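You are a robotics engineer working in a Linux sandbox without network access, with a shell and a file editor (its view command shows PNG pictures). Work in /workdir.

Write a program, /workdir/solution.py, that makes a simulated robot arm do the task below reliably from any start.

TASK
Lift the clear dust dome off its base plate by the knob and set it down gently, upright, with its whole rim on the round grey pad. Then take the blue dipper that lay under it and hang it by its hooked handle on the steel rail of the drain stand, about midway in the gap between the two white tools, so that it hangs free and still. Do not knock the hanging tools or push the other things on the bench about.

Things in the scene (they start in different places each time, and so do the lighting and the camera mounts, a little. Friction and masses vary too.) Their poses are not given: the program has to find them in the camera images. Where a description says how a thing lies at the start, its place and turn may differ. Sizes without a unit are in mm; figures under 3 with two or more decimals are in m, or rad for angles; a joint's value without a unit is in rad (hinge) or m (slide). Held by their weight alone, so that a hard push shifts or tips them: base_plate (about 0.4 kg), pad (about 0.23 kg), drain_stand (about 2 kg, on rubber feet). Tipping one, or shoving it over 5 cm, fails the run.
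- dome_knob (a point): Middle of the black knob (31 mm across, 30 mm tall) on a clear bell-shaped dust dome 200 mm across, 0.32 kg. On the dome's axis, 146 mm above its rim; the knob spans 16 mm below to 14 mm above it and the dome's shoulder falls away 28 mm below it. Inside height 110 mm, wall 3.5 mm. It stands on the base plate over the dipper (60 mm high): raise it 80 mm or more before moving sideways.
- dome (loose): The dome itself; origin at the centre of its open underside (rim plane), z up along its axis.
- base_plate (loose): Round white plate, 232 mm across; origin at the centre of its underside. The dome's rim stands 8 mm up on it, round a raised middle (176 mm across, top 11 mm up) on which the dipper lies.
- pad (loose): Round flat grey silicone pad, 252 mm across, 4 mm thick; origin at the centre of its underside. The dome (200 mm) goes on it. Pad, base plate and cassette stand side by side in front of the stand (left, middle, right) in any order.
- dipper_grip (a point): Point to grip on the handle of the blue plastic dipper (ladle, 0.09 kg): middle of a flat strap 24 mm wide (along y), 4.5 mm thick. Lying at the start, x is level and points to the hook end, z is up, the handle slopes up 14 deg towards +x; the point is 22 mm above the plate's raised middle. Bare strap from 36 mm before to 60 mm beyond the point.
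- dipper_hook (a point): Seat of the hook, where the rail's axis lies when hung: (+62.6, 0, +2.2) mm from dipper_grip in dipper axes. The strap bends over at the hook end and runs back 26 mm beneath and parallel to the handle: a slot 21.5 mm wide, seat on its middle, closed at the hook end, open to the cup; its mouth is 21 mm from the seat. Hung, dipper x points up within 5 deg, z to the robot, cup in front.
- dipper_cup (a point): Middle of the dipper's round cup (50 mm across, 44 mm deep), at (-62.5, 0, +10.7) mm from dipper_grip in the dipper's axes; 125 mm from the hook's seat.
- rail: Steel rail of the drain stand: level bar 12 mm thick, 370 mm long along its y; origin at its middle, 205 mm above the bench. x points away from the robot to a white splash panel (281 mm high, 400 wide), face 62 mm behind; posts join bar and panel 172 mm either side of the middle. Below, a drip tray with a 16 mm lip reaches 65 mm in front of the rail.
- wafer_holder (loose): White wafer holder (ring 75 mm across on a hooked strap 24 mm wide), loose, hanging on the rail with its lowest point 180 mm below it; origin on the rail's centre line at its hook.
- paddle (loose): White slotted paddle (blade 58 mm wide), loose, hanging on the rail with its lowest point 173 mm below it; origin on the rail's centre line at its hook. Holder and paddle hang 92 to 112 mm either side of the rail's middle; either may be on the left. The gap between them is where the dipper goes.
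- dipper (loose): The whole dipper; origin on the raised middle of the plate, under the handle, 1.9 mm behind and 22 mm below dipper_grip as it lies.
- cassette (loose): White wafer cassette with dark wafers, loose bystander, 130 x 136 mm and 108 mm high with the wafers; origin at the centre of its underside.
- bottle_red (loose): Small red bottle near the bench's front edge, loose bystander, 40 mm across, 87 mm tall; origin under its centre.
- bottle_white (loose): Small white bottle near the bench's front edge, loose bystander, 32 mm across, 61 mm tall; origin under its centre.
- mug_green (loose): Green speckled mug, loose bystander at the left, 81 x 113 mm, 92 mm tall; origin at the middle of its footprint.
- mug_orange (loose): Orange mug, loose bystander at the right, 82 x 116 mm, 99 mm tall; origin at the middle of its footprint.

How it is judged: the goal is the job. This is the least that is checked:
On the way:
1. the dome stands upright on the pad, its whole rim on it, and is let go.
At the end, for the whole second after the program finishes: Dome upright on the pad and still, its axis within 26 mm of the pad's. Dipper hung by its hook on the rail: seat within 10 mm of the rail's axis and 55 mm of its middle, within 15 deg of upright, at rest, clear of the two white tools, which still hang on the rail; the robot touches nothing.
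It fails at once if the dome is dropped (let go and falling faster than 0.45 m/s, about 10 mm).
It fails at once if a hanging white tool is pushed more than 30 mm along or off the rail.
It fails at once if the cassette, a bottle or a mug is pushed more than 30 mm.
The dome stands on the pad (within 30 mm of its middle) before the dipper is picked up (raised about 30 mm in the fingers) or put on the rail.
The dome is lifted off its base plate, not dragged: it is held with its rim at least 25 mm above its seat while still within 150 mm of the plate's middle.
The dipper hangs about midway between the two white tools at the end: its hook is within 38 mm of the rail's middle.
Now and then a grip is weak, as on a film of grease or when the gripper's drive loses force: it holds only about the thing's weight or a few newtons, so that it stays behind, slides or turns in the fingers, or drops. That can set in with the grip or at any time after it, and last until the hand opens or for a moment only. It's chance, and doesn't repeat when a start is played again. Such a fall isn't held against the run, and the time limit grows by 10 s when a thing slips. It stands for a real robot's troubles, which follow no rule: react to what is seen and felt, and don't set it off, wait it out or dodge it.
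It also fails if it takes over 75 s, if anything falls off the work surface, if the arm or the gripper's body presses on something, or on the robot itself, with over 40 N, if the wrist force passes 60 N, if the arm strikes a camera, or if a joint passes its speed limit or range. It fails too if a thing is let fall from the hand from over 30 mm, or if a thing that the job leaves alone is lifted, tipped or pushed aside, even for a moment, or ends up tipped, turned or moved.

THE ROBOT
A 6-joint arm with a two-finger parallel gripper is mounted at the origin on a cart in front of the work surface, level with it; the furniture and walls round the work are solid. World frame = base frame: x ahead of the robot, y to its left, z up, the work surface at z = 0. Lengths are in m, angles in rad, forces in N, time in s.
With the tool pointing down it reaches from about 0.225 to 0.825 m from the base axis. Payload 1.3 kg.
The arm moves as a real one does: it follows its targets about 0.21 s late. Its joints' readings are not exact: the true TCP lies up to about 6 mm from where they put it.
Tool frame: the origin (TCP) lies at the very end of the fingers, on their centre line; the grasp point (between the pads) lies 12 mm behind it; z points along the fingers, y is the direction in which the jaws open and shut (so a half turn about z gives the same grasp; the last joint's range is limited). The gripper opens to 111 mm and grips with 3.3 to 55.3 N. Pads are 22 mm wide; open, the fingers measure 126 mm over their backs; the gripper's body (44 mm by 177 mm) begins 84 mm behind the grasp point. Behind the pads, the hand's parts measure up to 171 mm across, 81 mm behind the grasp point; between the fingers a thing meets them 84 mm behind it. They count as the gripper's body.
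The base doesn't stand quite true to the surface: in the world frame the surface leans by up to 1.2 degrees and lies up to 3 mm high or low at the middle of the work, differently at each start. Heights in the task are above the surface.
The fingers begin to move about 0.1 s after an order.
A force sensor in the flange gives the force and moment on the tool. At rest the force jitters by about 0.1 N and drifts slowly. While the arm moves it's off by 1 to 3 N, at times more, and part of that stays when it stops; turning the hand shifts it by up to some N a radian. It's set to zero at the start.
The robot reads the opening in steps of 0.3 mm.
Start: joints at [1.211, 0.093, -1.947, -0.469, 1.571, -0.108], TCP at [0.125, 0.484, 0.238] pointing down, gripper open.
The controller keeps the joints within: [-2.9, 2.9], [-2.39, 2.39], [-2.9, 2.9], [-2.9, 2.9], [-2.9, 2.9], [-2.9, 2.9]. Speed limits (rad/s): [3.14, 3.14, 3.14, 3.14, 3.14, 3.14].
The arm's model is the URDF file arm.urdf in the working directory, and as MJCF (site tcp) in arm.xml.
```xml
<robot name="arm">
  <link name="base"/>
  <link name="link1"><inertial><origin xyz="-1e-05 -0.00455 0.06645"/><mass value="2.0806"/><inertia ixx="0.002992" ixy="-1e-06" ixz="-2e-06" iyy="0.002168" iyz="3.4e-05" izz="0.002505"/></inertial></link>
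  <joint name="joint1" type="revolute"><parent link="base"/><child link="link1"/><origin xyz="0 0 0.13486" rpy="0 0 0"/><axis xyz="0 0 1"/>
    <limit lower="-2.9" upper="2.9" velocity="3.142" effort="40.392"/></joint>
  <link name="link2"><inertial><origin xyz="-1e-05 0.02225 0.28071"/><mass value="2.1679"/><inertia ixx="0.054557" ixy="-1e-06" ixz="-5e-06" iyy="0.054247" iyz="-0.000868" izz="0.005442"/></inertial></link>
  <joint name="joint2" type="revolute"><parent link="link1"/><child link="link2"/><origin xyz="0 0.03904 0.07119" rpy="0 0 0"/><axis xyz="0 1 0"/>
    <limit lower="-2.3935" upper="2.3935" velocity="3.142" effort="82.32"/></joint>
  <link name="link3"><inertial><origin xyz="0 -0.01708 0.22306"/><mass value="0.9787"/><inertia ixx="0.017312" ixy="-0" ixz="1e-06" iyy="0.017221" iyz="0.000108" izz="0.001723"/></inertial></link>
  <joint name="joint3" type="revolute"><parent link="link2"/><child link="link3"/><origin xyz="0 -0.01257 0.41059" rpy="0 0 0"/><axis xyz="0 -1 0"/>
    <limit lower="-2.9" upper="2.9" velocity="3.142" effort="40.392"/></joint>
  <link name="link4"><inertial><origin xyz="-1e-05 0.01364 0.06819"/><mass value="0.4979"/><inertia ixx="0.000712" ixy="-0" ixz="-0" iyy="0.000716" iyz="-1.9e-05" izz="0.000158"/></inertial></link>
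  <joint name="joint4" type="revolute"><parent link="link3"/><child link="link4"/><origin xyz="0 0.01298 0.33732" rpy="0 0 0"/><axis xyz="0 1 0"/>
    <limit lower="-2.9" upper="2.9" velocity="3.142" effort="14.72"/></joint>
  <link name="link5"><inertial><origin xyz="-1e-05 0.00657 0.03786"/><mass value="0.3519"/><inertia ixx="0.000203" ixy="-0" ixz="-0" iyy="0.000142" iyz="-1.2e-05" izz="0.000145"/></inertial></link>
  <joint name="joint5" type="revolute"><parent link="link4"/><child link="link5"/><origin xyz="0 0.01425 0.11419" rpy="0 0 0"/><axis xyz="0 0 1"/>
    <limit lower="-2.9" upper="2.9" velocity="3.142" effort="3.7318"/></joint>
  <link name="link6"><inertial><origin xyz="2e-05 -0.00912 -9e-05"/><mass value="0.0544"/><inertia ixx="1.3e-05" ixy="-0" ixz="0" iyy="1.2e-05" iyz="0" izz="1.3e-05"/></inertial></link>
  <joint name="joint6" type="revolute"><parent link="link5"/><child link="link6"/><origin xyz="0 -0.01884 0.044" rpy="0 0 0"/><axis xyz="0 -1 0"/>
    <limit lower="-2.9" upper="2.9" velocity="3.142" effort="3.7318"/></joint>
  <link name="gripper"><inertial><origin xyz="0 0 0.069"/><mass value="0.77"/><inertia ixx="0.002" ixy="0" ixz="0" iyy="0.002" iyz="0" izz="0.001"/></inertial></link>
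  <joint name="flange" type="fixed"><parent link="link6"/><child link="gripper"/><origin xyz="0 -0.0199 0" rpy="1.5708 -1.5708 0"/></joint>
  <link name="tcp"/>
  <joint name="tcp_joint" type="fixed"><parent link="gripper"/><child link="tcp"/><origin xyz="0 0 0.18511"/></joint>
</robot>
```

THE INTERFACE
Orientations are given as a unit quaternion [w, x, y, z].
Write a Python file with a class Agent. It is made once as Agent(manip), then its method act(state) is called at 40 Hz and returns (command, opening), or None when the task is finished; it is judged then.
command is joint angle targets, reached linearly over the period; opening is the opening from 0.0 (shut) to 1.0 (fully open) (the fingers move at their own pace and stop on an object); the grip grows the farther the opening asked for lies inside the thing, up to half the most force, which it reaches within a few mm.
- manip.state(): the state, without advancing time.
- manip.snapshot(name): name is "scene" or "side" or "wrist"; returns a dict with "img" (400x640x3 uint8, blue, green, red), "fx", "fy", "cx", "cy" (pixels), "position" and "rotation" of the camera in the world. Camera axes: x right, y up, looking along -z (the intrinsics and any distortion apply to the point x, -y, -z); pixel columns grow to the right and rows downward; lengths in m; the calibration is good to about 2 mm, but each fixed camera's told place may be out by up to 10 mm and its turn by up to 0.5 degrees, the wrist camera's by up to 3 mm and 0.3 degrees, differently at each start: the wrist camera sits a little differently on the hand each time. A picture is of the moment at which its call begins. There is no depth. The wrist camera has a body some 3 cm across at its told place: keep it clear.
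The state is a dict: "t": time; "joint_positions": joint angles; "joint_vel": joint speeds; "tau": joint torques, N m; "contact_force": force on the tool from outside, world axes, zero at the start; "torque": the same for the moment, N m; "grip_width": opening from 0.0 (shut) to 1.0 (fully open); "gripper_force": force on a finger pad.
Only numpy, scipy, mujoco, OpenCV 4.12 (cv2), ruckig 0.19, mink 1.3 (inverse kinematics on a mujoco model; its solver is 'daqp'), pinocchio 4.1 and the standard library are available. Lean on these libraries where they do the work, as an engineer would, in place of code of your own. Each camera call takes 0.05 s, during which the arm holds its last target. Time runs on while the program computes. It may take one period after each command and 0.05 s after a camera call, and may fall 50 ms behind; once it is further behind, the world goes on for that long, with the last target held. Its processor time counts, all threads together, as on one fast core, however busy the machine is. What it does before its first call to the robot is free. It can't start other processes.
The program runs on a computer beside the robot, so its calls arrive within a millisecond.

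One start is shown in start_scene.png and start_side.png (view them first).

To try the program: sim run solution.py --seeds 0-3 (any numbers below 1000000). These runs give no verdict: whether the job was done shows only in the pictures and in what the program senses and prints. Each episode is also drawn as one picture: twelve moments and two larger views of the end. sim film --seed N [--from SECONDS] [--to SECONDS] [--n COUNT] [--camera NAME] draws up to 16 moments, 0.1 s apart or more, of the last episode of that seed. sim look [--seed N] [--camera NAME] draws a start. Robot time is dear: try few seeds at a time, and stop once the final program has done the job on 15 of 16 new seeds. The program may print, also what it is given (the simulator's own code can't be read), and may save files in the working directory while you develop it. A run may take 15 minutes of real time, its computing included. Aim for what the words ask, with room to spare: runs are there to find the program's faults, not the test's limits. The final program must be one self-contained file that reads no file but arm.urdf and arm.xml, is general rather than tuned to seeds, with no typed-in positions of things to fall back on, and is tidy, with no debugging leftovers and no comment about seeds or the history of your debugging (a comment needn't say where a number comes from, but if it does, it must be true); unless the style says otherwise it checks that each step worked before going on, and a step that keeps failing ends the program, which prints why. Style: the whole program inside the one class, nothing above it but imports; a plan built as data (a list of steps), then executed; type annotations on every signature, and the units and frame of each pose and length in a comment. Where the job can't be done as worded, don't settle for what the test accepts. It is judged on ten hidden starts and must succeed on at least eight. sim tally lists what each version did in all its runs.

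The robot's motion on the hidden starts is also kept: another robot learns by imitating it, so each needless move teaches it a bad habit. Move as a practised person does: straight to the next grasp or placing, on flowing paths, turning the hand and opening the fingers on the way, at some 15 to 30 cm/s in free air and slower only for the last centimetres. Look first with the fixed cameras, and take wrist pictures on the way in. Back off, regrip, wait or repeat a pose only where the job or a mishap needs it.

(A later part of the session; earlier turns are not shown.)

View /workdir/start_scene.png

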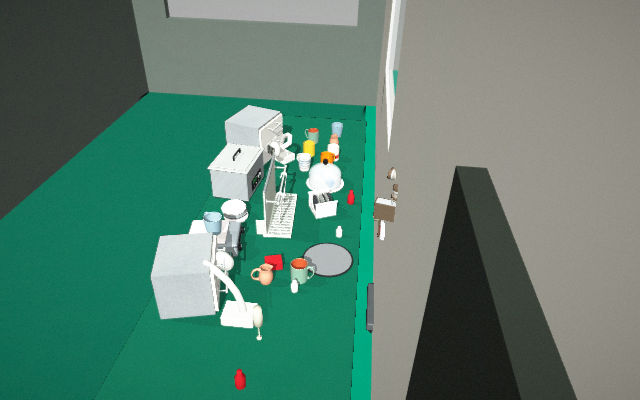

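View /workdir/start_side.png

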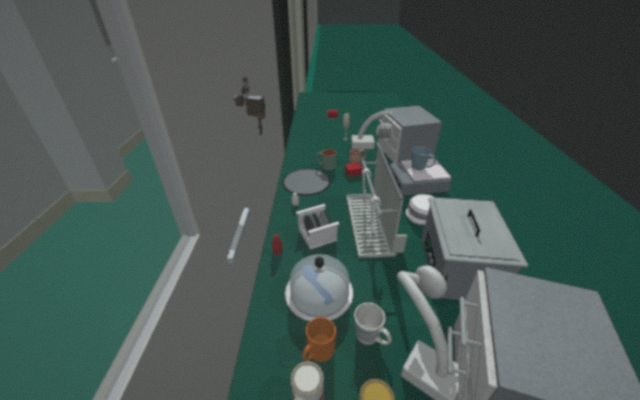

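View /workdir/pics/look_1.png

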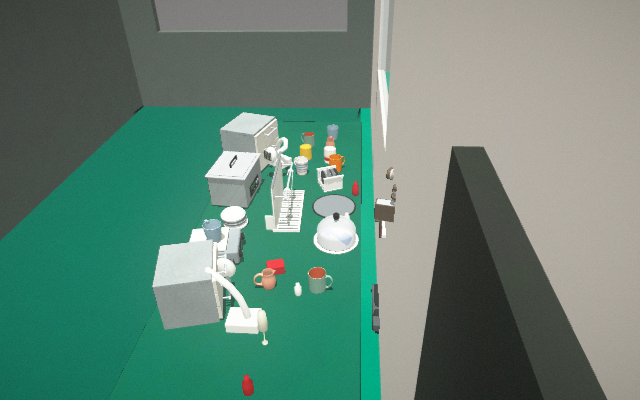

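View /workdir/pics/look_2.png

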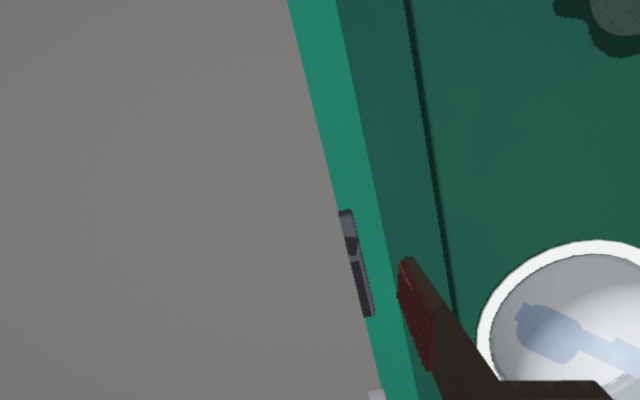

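```bash
cd /workdir; mkdir -p dev/d0; cat > dev/probe0.py <<'E'
import numpy as np, pickle, time, os
class Agent:
    def __init__(s, m): s.m=m
    def act(s, st):
        d={n:s.m.snapshot(n) for n in ('scene','side','wrist')}
        d['state']=st
        k=len(os.listdir('/workdir/dev/d0'))
        pickle.dump(d,open(f'/workdir/dev/d0/{k}.pkl','wb'))
        np.set_printoptions(precision=4,suppress=True)
        for n in ('scene','side','wrist'):
            print(n,{a:b for a,b in d[n].items() if a!='img'})
        print(st)
        return None
E
sim run dev/probe0.py --seeds 0-1; ls dev/d0 pics
```

```text
seed 0: ran (1.45 s)
  peaks (forces smoothed over 0.04 s; joint_speed as a share of its limit): {'wrist_N': 0.05, 'joint_speed': 0.0}
  printed:
    scene {'fx': 460.11103481338023, 'fy': 460.11103481338023, 'cx': 318.40523638155685, 'cy': 198.5876746008565, 'position': array([0.2907, 2.0799, 1.5049]), 'rotation': array([-0.0289, -0.0253,  0.4691,  0.8823])}
    side {'fx': 313.8267557835604, 'fy': 313.8267557835604, 'cx': 318.9280021277288, 'cy': 196.66505648551697, 'position': array([ 0.5195, -1.0208,  0.8961]), 'rotation': array([ 0.8878,  0.46  ,  0.0124, -0.0003])}
    wrist {'fx': 382.8287417763254, 'fy': 382.8287417763254, 'cx': 317.83711328025726, 'cy': 206.21102611107315, 'position': array([0.1631, 0.5597, 0.3977]), 'rotation': array([ 0.9798, -0.1568,  0.0214, -0.1226])}
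    {'t': 0.0, 'joint_positions': array([ 1.212 ,  0.0928, -1.9541, -0.4595,  1.573 , -0.1076]), 'joint_vel': array([ 0.0008, -0.0012, -0.002 , -0.001 , -0.0023,  0.0001]), 'tau': array([ -0.0153, -16.6063,   7.9441,  -1.5929,  -0.004 ,   0.005 ]), 'contact_force': array([0., 0., 0.]), 'torque': array([-0.    , -0.0004,  0.0002]), 'gripper_force': 0.0, 'grip_width': 1.001115910727142}
seed 1: ran (1.45 s)
  peaks (forces smoothed over 0.04 s; joint_speed as a share of its limit): {'wrist_N': 0.57, 'joint_speed': 0.01}
  printed:
    scene {'fx': 460.11103481338023, 'fy': 460.11103481338023, 'cx': 318.40523638155685, 'cy': 198.5876746008565, 'position': array([0.3325, 2.1177, 1.479 ]), 'rotation': array([-0.0502, -0.0195,  0.4725,  0.8797])}
    side {'fx': 313.8267557835604, 'fy': 313.8267557835604, 'cx': 318.9280021277288, 'cy': 196.66505648551697, 'position': array([ 0.5523, -1.0051,  0.9294]), 'rotation': array([0.8979, 0.4397, 0.0192, 0.0077])}
    wrist {'fx': 382.8287417763254, 'fy': 382.8287417763254, 'cx': 317.83711328025726, 'cy': 206.21102611107315, 'position': array([0.1619, 0.5636, 0.3935]), 'rotation': array([ 0.9795, -0.16  ,  0.0237, -0.1204])}
    {'t': 0.0, 'joint_positions': array([ 1.2158,  0.1044, -1.9483, -0.459 ,  1.5754, -0.1076]), 'joint_vel': array([-0.0027, -0.0152,  0.021 , -0.0277, -0.0073, -0.0002]), 'tau': array([ -0.1687, -10.6634,  11.5483,  -1.8606,  -0.0205,   0.0116]), 'contact_force': array([0., 0., 0.]), 'torque': array([0.0046, 0.003 , 0.0017]), 'gripper_force': 0.0, 'grip_width': 1.001115910727142}
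2 run
dev/d0:
0.pkl
1.pkl

pics:
look_1.png
look_2.png
```

```bash
cd /workdir; cat > dev/lib.py <<'E'
import numpy as np, mujoco, cv2, pickle
from scipy.spatial.transform import Rotation as Rot
np.set_printoptions(precision=4,suppress=True,linewidth=150)
M=mujoco.MjModel.from_xml_path('/workdir/arm.xml'); D=mujoco.MjData(M)
def fk(q):
    D.qpos[:]=q; mujoco.mj_kinematics(M,D); return D.site_xpos[0].copy(), D.site_xmat[0].reshape(3,3).copy()
def camR(c): return Rot.from_quat(c['rotation'],scalar_first=True).as_matrix()@np.diag([1,-1,-1])
def proj(c,P):
    p=(np.asarray(P)-c['position'])@camR(c); return np.stack([c['fx']*p[...,0]/p[...,2]+c['cx'],c['fy']*p[...,1]/p[...,2]+c['cy']],-1)
def back(c,uv,z=0):
    uv=np.asarray(uv,float); d=np.stack([(uv[...,0]-c['cx'])/c['fx'],(uv[...,1]-c['cy'])/c['fy'],np.ones(uv.shape[:-1])],-1)@camR(c).T
    return c['position']+d*((z-c['position'][2])/d[...,2])[...,None]
def ortho(c,z=0,res=0.002,xr=(0.1,1.0),yr=(-0.7,0.7)):
    xs=np.arange(xr[1],xr[0],-res); ys=np.arange(yr[1],yr[0],-res)
    X,Y=np.meshgrid(xs,ys,indexing='ij'); uv=proj(c,np.stack([X,Y,X*0+z],-1)).astype(np.float32)
    return cv2.remap(c['img'],uv[...,0],uv[...,1],cv2.INTER_CUBIC)
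E
cat > dev/a.py <<'E'
from lib import *
rows=[]
for k in (0,1):
    d=pickle.load(open(f'd0/{k}.pkl','rb'))
    p,R=fk(d['state']['joint_positions']); c=d['wrist']
    print(p,R, R.T@(c['position']-p), R.T@camR(c),sep='\n')
    rows.append(np.hstack([ortho(d['scene']),ortho(d['side'])]))
cv2.imwrite('o.png',np.vstack(rows))
d=pickle.load(open(f'd0/0.pkl','rb'))
cv2.imwrite('o2.png',np.hstack([cv2.resize(d['scene']['img'][110:330,200:420],None,fx=4,fy=4,interpolation=cv2.INTER_CUBIC),cv2.resize(d['side']['img'][130:350,230:450],None,fx=4,fy=4,interpolation=cv2.INTER_CUBIC)]))
E
cd dev; python3 a.py
```

View /workdir/dev/o.png

View /workdir/dev/o2.png

```text
[0.1221 0.48   0.2338]
[[ 0.2485  0.9686 -0.0079]
 [ 0.9685 -0.2486 -0.0148]
 [-0.0163 -0.004  -0.9999]]
[ 0.0847  0.0192 -0.1654]
[[ 0.0017 -0.9549 -0.2969]
 [ 1.      0.0015  0.001 ]
 [-0.0005 -0.2969  0.9549]]
[0.1207 0.4829 0.2307]
[[ 0.2448  0.9695 -0.0123]
 [ 0.9693 -0.2451 -0.0198]
 [-0.0222 -0.007  -0.9997]]
[ 0.0847  0.0191 -0.1648]
[[ 0.0018 -0.9546 -0.298 ]
 [ 1.      0.0019 -0.0003]
 [ 0.0009 -0.298   0.9546]]
```

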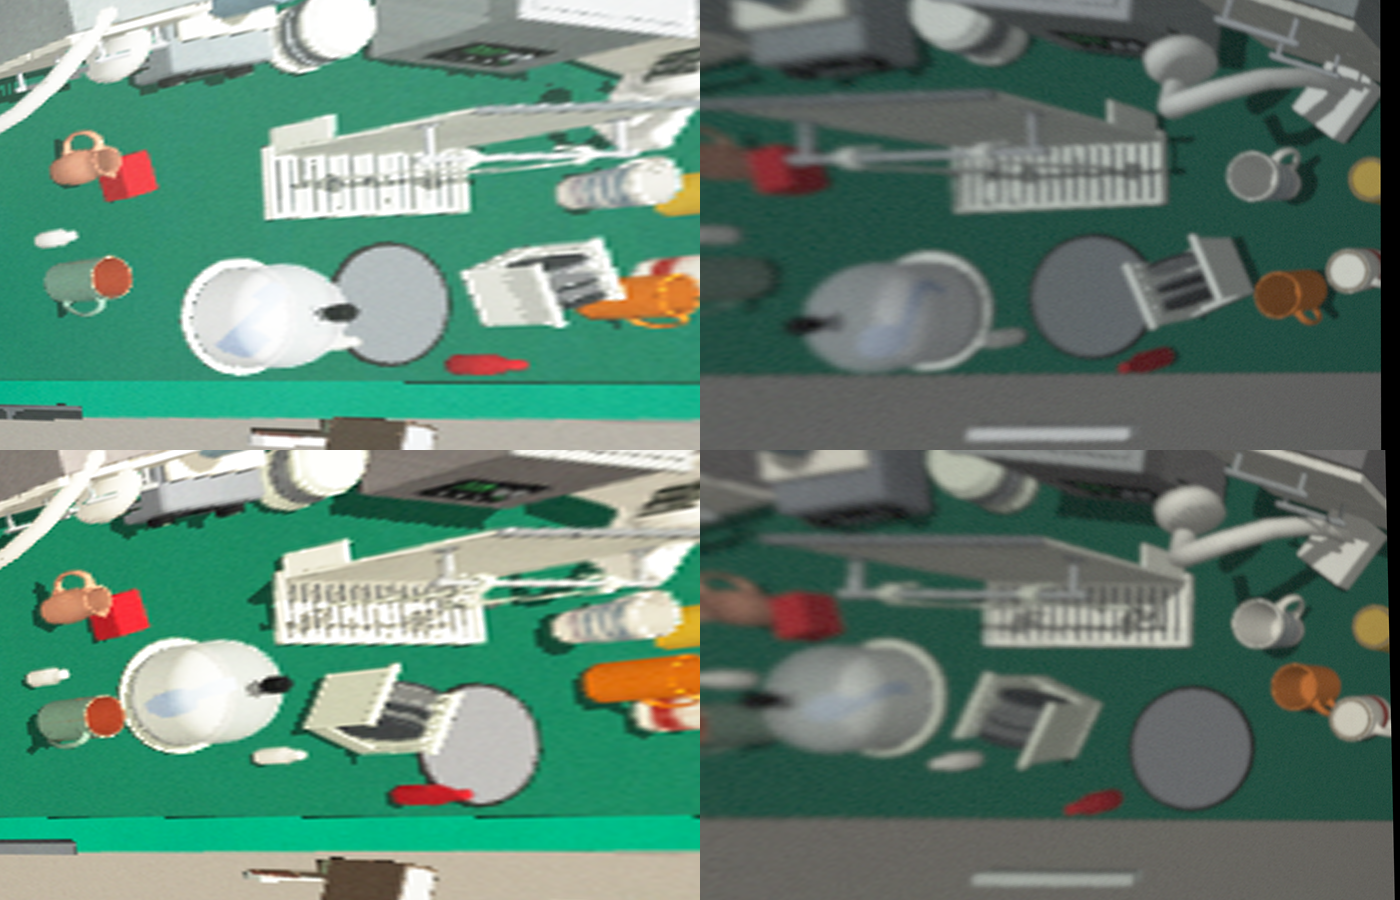

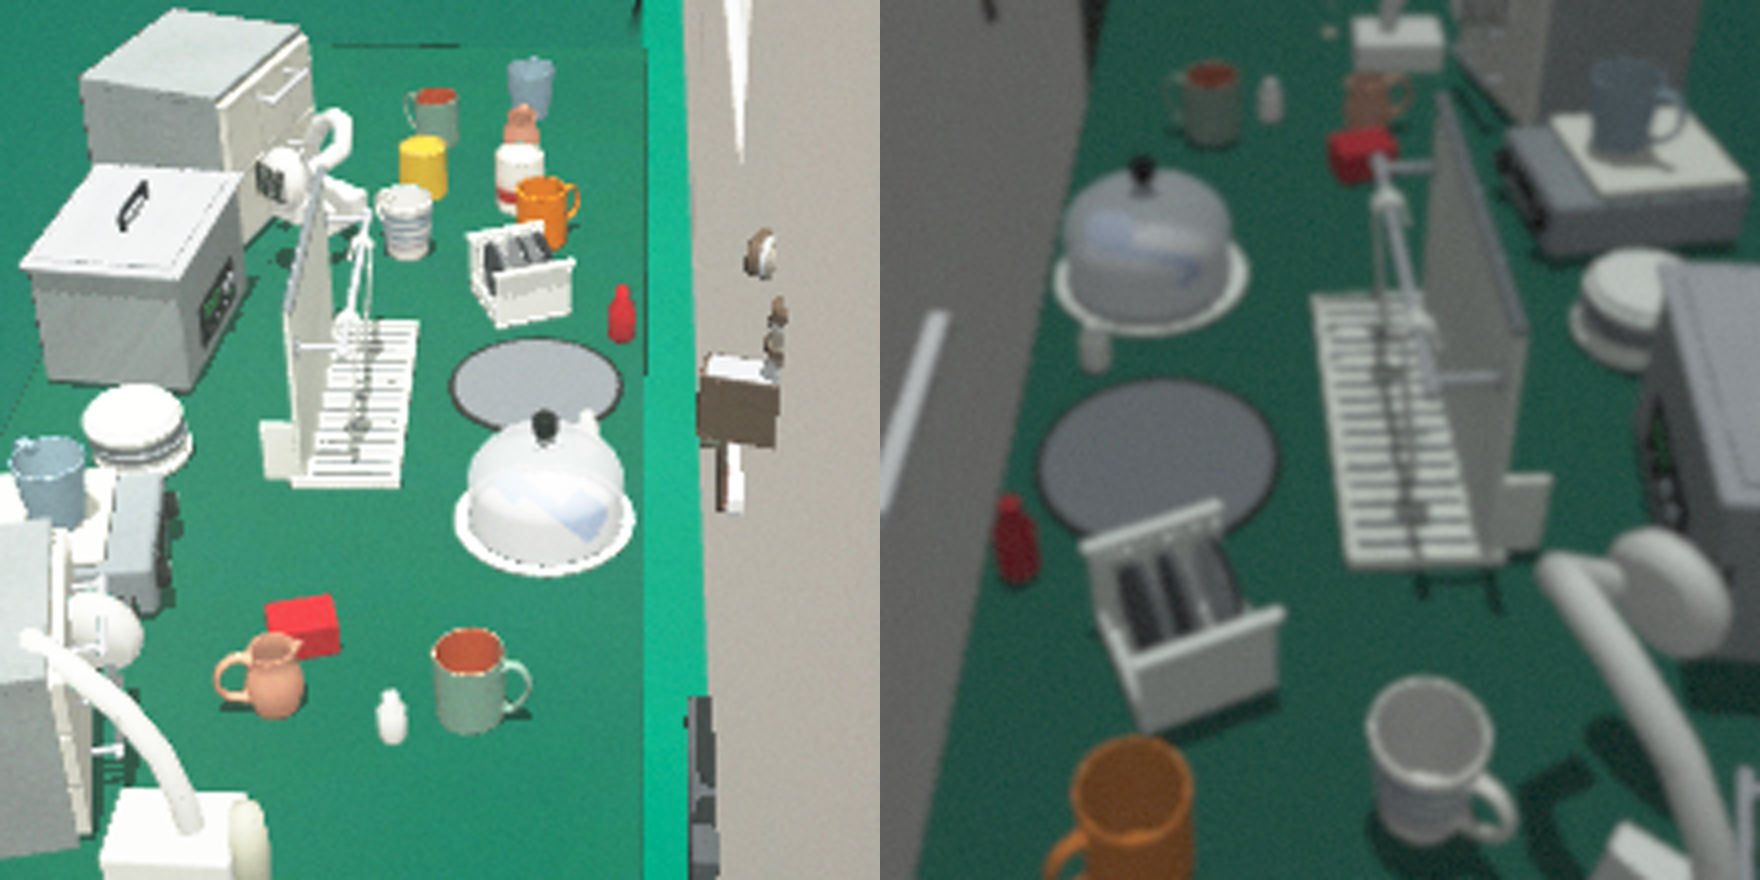

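```bash
cd /workdir; time (for s in $(seq 2 25); do sim look --seed $s --camera side >/dev/null; done); ls pics | wc -l; python3 - <<'E'
import cv2,numpy as np
ims=[cv2.resize(cv2.convertScaleAbs(cv2.imread(f'/workdir/pics/look_{i}.png')[130:350,250:420],alpha=1.6),None,fx=1.8,fy=1.8,interpolation=cv2.INTER_CUBIC) for i in range(3,27)]
cv2.imwrite('/workdir/dev/o.png',np.vstack([np.hstack(ims[i:i+6]) for i in range(0,24,6)]))
E
```

View /workdir/dev/o.png

```text
26

real	1m24.560s
user	0m0.602s
sys	0m0.190s
```

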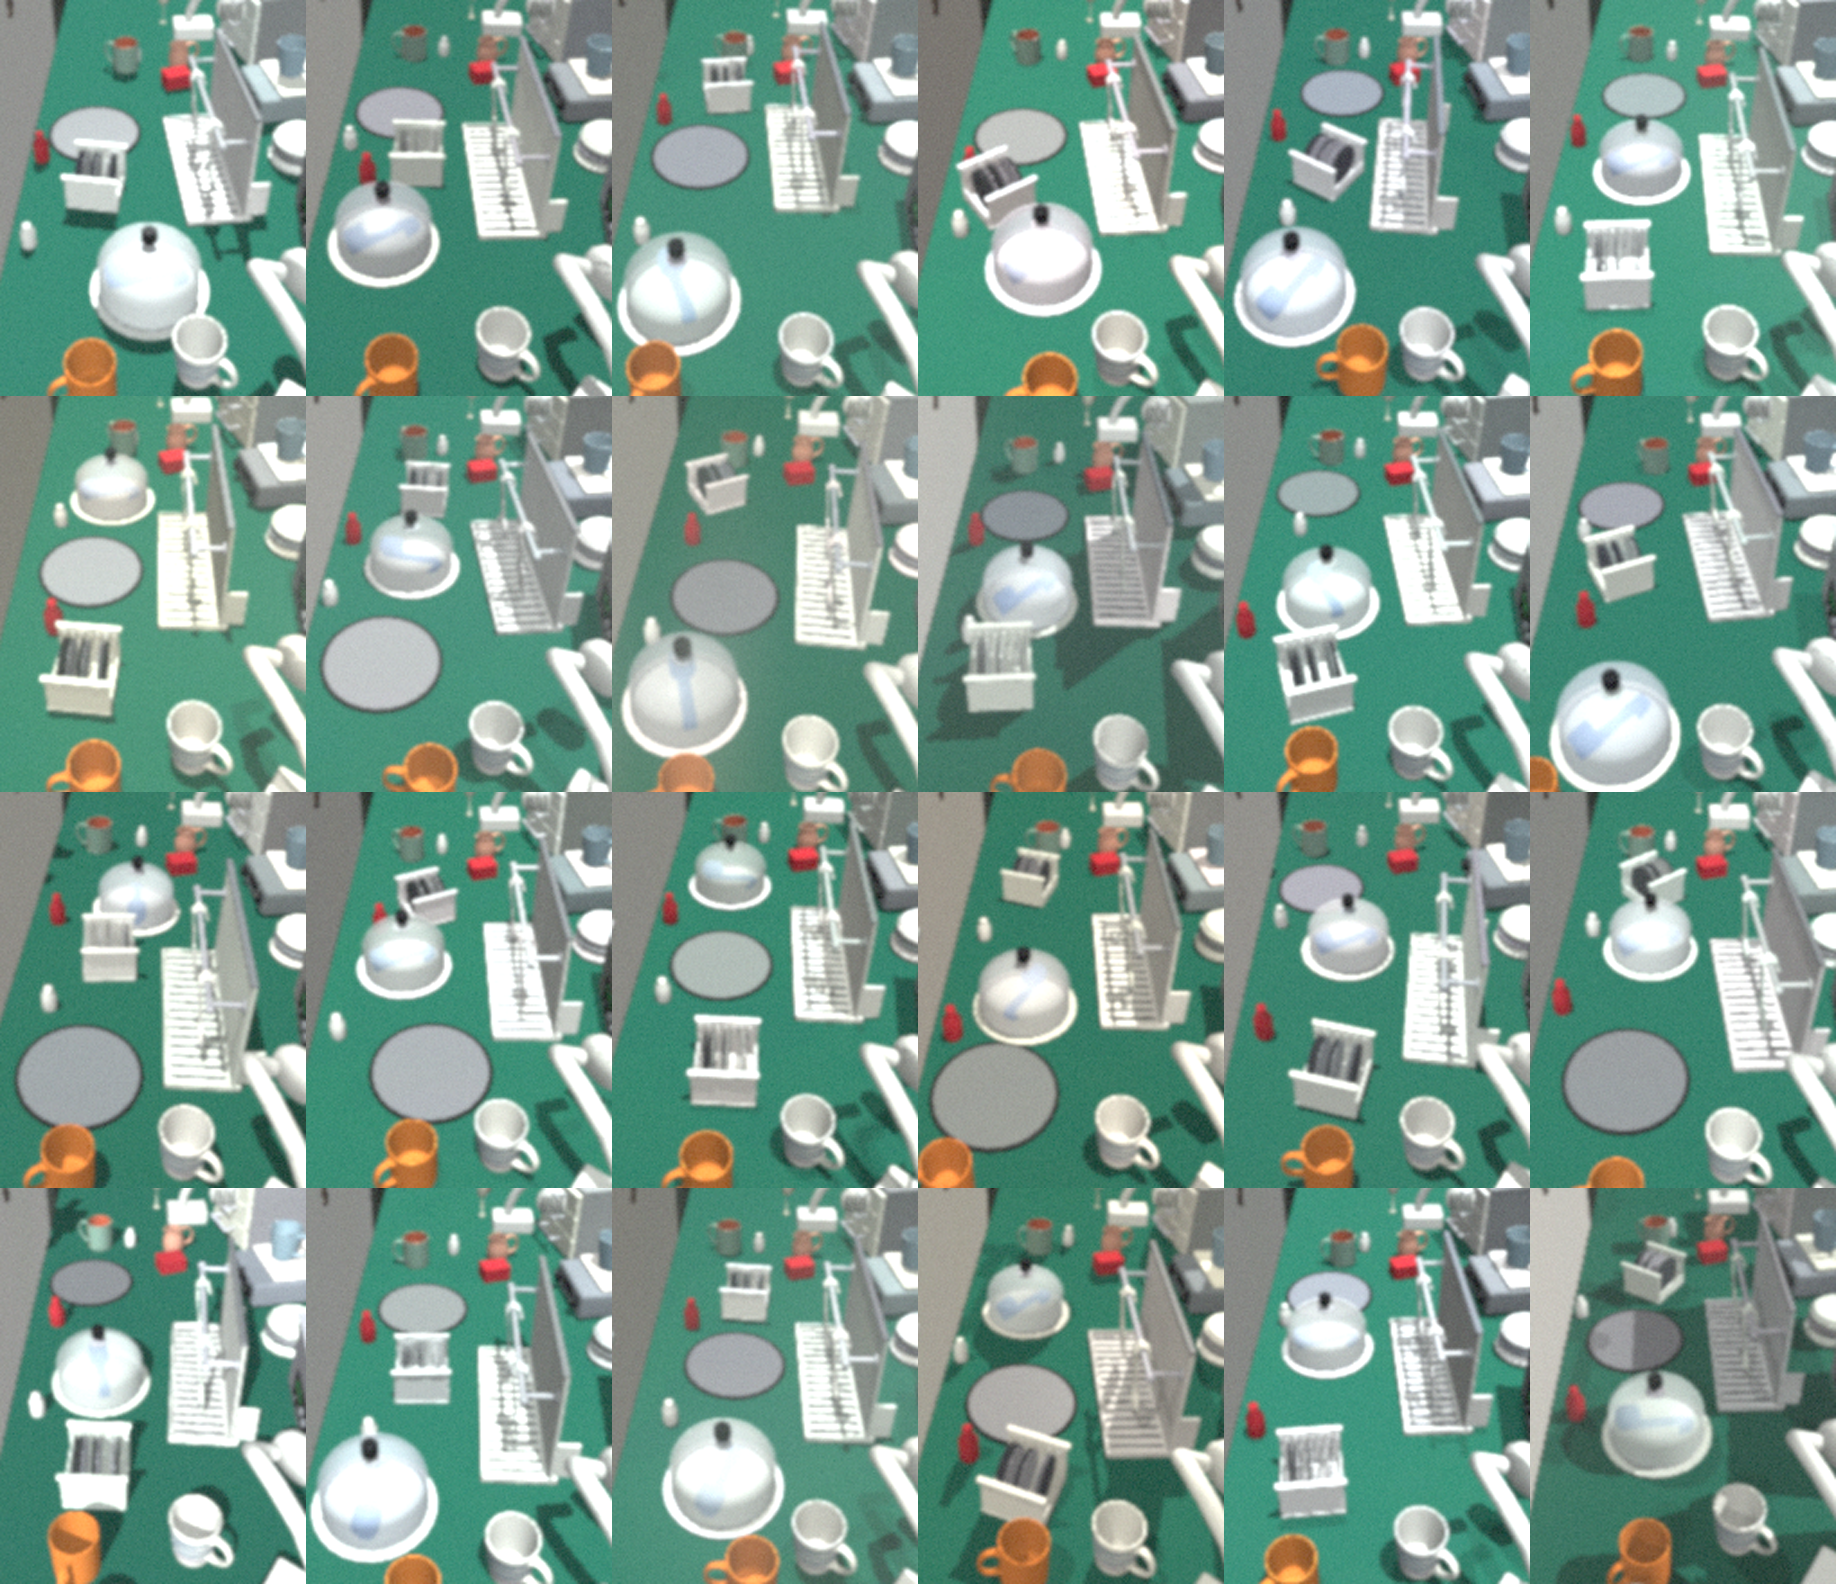

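```bash
cd /workdir; cat > dev/core.py <<'E'
import numpy as np, mujoco, mink, ruckig, pickle, os, time, cv2
from scipy.spatial.transform import Rotation as Rot
class Core:
    def __init__(s, m):
        s.m=m; s.model=mujoco.MjModel.from_xml_path('/workdir/arm.xml')
        s.cfg=mink.Configuration(s.model); s.task=mink.FrameTask('tcp','site',1.0,0.3)
        s.data=mujoco.MjData(s.model); s.gen=None; s.log=[]; s.pics=[]; s.open=1.0
    def rot(s,p): return Rot.from_euler('ZYX',[p[3],-p[4],np.pi+p[5]]).as_matrix()
    def fk(s,q):
        s.data.qpos[:]=q; mujoco.mj_kinematics(s.model,s.data)
        y,t,r=Rot.from_matrix(s.data.site_xmat[0].reshape(3,3)@np.diag([1,-1,-1])).as_euler('ZYX')
        return np.r_[s.data.site_xpos[0],y,-t,r]
    def ik(s,p,q):
        s.cfg.update(q); s.task.set_target(mink.SE3.from_rotation_and_translation(mink.SO3.from_matrix(s.rot(p)),p[:3]))
        for _ in range(3): s.cfg.integrate_inplace(mink.solve_ik(s.cfg,[s.task],1.0,'daqp',1e-8,limits=[]),1.0)
        return s.cfg.q.copy()
    def go(s,p,v=0.25,overlap=0.0):
        d=np.array(p,float)-s.goal; L=max(np.linalg.norm(d[:3])/v,np.linalg.norm(d[3:])/1.2,1e-3)
        i=ruckig.InputParameter(1); i.target_position=[1.0]; i.max_velocity=[1/L]; i.max_acceleration=[4/L]; i.max_jerk=[25/L]
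        tr=ruckig.Trajectory(1); ruckig.Ruckig(1).calculate(i,tr)
        t0=max(s.t,s.tend-overlap); s.strokes.append((t0,tr,d)); s.tend=t0+tr.duration; s.goal=s.goal+d
    def wait(s,extra=0.0):
        while s.t<s.tend+extra: yield
    def sleep(s,d):
        t=s.t+d
        while s.t<t: yield
    def snap(s,n,tag=''):
        st=s.m.state(); c=s.m.snapshot(n); c.update(name=n,tag=tag,t=st['t'],q=st['joint_positions'],w=st['grip_width']); s.pics.append(c); return c
    def act(s,st):
        s.st=st; s.t=st['t']
        if s.gen is None:
            s.q=np.array(st['joint_positions']); s.base=s.fk(s.q); s.goal=s.base.copy(); s.strokes=[]; s.tend=0; s.gen=s.run()
        try: next(s.gen)
        except StopIteration:
            k=len(os.listdir(s.out)); pickle.dump(dict(log=s.log,pics=s.pics),open(f'{s.out}/{k}.pkl','wb')); return None
        t=s.m.state()['t']+0.025
        p=s.base+sum(d*tr.at_time(min(max(t-t0,0),tr.duration))[0][0] for t0,tr,d in s.strokes)
        s.q=s.ik(p,s.q); s.log.append(dict(st,cmd=s.q.copy(),p=p,open=s.open))
        return s.q,s.open
E
mkdir -p dev/d1; (cat dev/core.py; cat <<'E'
class Agent(Core):
    out='/workdir/dev/d1'
    def run(s):
        print(s.base)
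        s.snap('scene'); s.snap('side')
        for p in ([0.37,0.23,0.26,0.5,0,0],[0.37,0.23,0.18,0.5,0,0],[0.37,0.23,0.26,0,0,0],[0.40,-0.08,0.26,0,0,0],[0.56,0,0.28,0,0.5,0],[0.62,0,0.20,0,0.785,0]):
            s.go(p)
            yield from s.sleep((s.tend-s.t)*0.7); s.snap('wrist','mov')
            yield from s.wait(0.6)
            s.snap('wrist'); print(s.t,s.fk(s.st['joint_positions'])-s.goal,s.st['contact_force'])
        s.snap('scene'); s.snap('side')
        s.open=0.3
        yield from s.sleep(1.2); s.snap('wrist')
E
) > dev/probe1.py; sim run dev/probe1.py --seeds 0; ls pics | tail -3
cd dev; cat > show.py <<'E'
import sys
from lib import *
d=pickle.load(open(sys.argv[1],'rb')); name=sys.argv[2] if len(sys.argv)>2 else 'wrist'
ims=[]
for i,c in enumerate(d['pics']):
    if c['name']==name:
        im=c['img'].copy(); cv2.putText(im,f"{i} {c['tag']} {c['t']:.2f}",(5,20),0,0.6,(0,255,255),2); ims.append(im)
if len(sys.argv)>3: ims=eval('ims['+sys.argv[3]+']')
while len(ims)%3: ims.append(ims[0]*0)
cv2.imwrite('o.png',np.vstack([np.hstack(ims[i:i+3]) for i in range(0,len(ims),3)]))
E
python3 show.py d1/0.pkl
```

View /workdir/dev/o.png

```text
seed 0: ran (13.22 s)
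  peaks (forces smoothed over 0.04 s; joint_speed as a share of its limit): {'wrist_N': 1.78, 'joint_speed': 0.51}
  printed:
    [ 0.12211273  0.48000148  0.23382599  1.3196413  -0.01626226  0.00402129]
    2.425 [-0.00070598  0.00053675 -0.00026335  0.00015296 -0.00084105  0.00270753] [ 5.32767562 -3.75906296 -0.69096085]
    3.775 [ 0.00020466  0.00021018  0.0003909  -0.00037161  0.00075099  0.00057536] [ 5.68355755 -3.81469544 -0.10133012]
    5.225 [-2.18748776e-04 -7.78164907e-05 -6.61439488e-04 -2.45828692e-04
     -1.11973372e-03 -3.68771814e-04] [ 7.10576497 -8.63967055 -0.14765191]
    7.5 [ 1.47123493e-04  1.05709317e-03 -3.92714957e-05  4.64960464e-04
      8.61133952e-04  3.37186051e-03] [ 7.6498303  -8.62110627 -0.12580565]
    9.25 [-4.47931501e-05  1.96382738e-04  1.00552064e-04  1.09740721e-03
     -7.10768058e-05 -1.48924333e-03] [ 5.90349696 -8.74158647  4.7425328 ]
    10.675 [ 0.00063428 -0.000168    0.00098313  0.00013005  0.00203718 -0.0003988 ] [ 5.29035678 -8.46116582  7.39638977]
seed 0 drawn, picture: /workdir/pics/film_3_0.png
1 run
look_7.png
look_8.png
look_9.png
```

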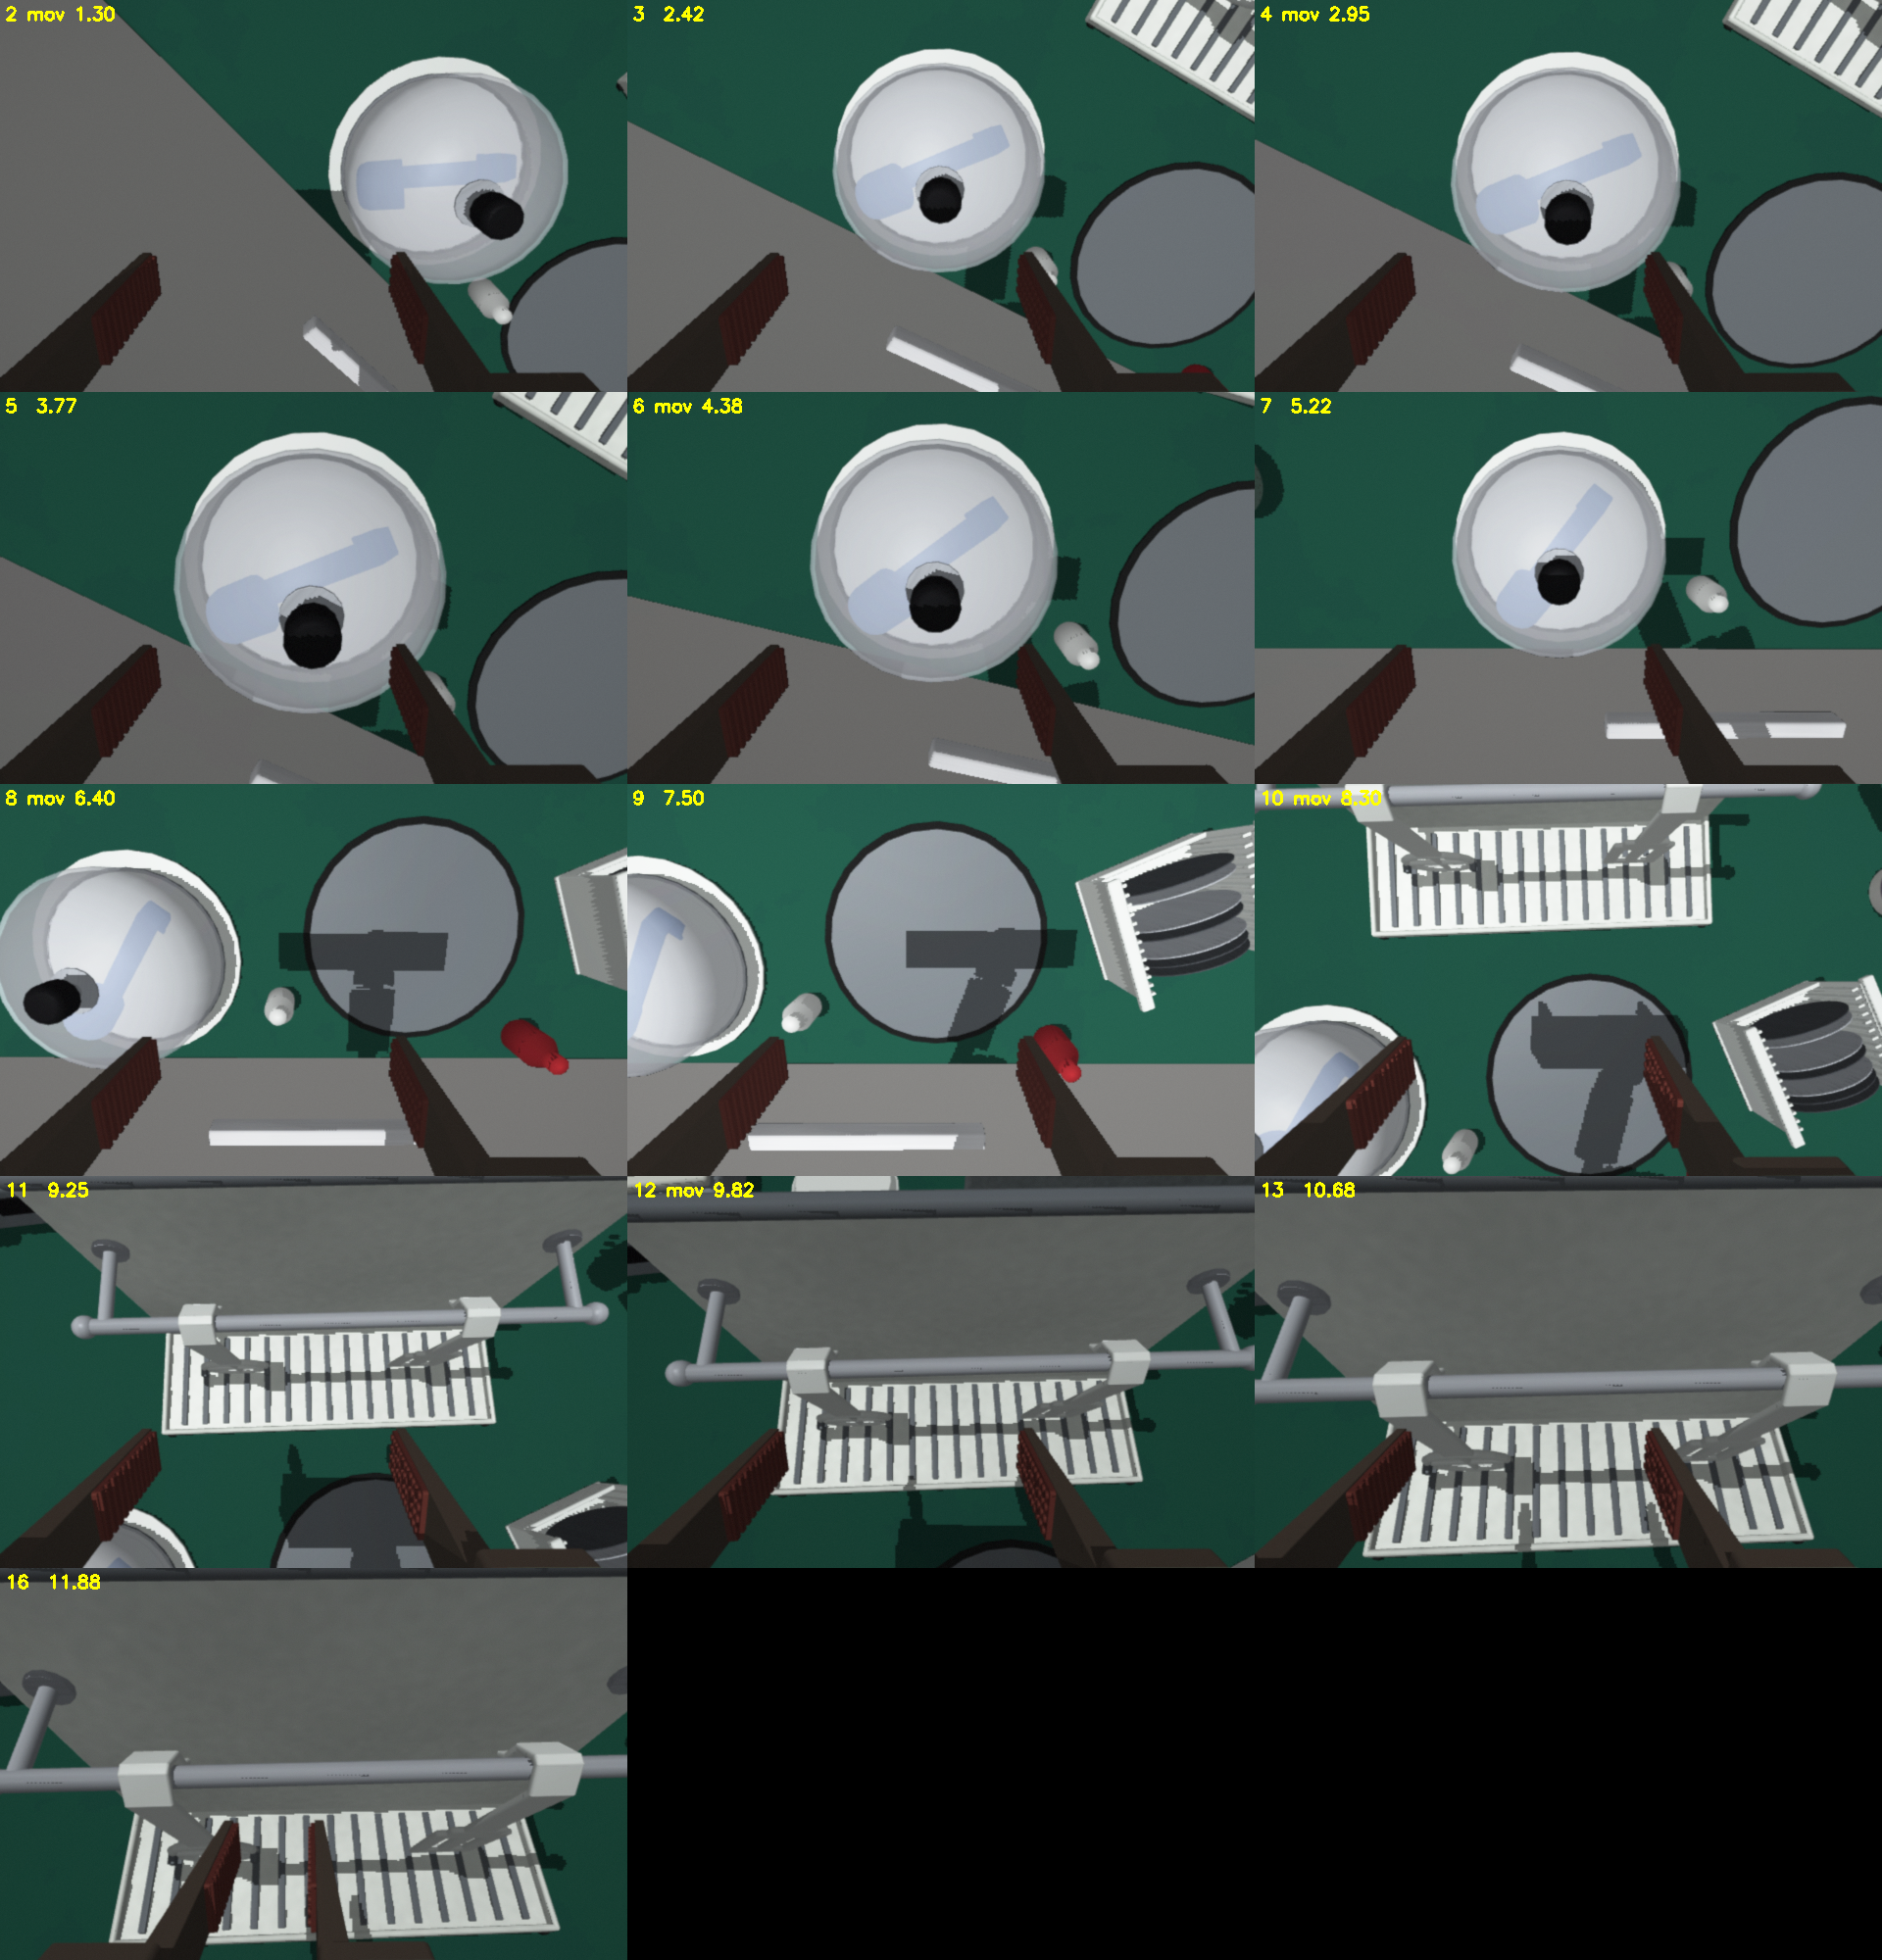

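View /workdir/pics/film_3_0.png

```bash
cd /workdir/dev; cat > a.py <<'E'
from lib import *
d=pickle.load(open('d1/0.pkl','rb'))
out=[]
for i,(x0,y0) in ((14,(240,120)),(15,(240,120))):
    c=d['pics'][i]; fk(c['q']); im=cv2.resize(c['img'][y0:y0+150,x0:x0+160],None,fx=6,fy=6,interpolation=cv2.INTER_CUBIC)
    if i==15: im=cv2.convertScaleAbs(im,alpha=1.8)
    for P in list(D.xpos[2:])+[D.site_xpos[0]]:
        u=(proj(c,P)-[x0,y0]+0.5)*6; cv2.circle(im,tuple(u.astype(int)),4,(0,0,255),-1)
    print(D.xpos); out.append(im)
cv2.imwrite('o.png',np.hstack(out))
import matplotlib; matplotlib.use('Agg'); import matplotlib.pyplot as P
L=d['log']; t=[l['t'] for l in L]; f,a=P.subplots(4,1,figsize=(16,12))
a[0].plot(t,[l['cmd'] for l in L],'--'); a[0].set_prop_cycle(None); a[0].plot(t,[l['joint_positions'] for l in L])
a[1].plot(t,[l['contact_force'] for l in L]); a[2].plot(t,[l['joint_vel'] for l in L]); a[3].plot(t,[l['grip_width'] for l in L]); P.savefig('o2.png')
E
python3 a.py
```

View /workdir/dev/o.png

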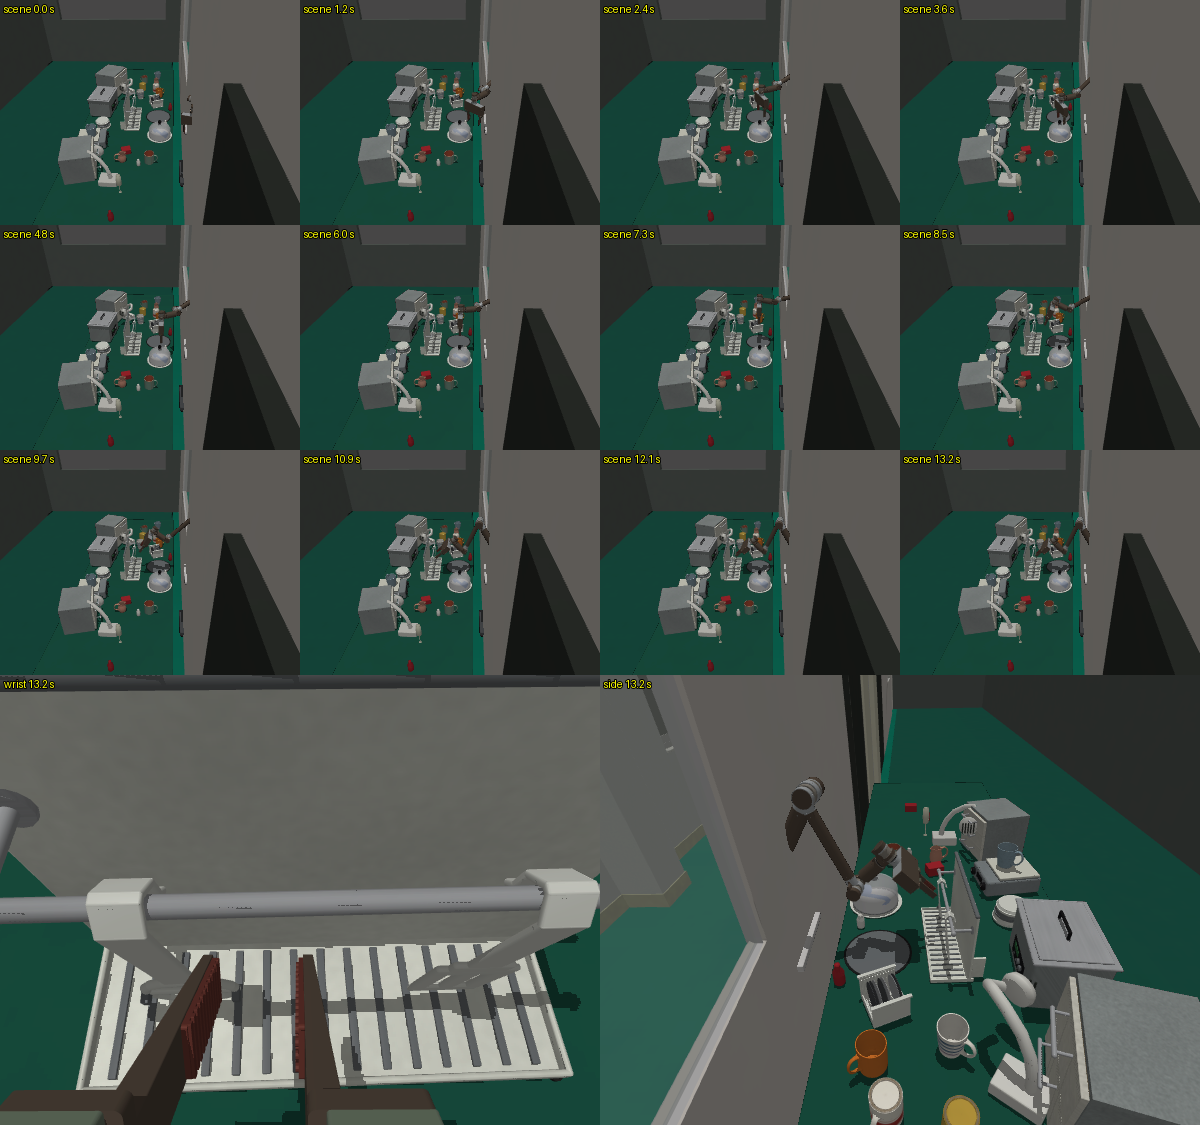

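```text
[[ 0.      0.      0.    ]
 [ 0.      0.      0.1349]
 [ 0.0045  0.0388  0.2061]
 [ 0.2148  0.0015  0.557 ]
 [ 0.349  -0.0012  0.2472]
 [ 0.431   0.0036  0.3278]
 [ 0.4753 -0.      0.3455]
 [ 0.4894 -0.0001  0.3315]]
[[ 0.      0.      0.    ]
 [ 0.      0.      0.1349]
 [ 0.0045  0.0388  0.2061]
 [ 0.2148  0.0015  0.557 ]
 [ 0.3489 -0.0011  0.2472]
 [ 0.431   0.0036  0.3277]
 [ 0.4753 -0.      0.3454]
 [ 0.4894 -0.      0.3314]]
Traceback (most recent call last):
  File "/workdir/dev/a.py", line 11, in <module>
    import matplotlib; matplotlib.use('Agg'); import matplotlib.pyplot as P
    ^^^^^^^^^^^^^^^^^
ModuleNotFoundError: No module named 'matplotlib'
```

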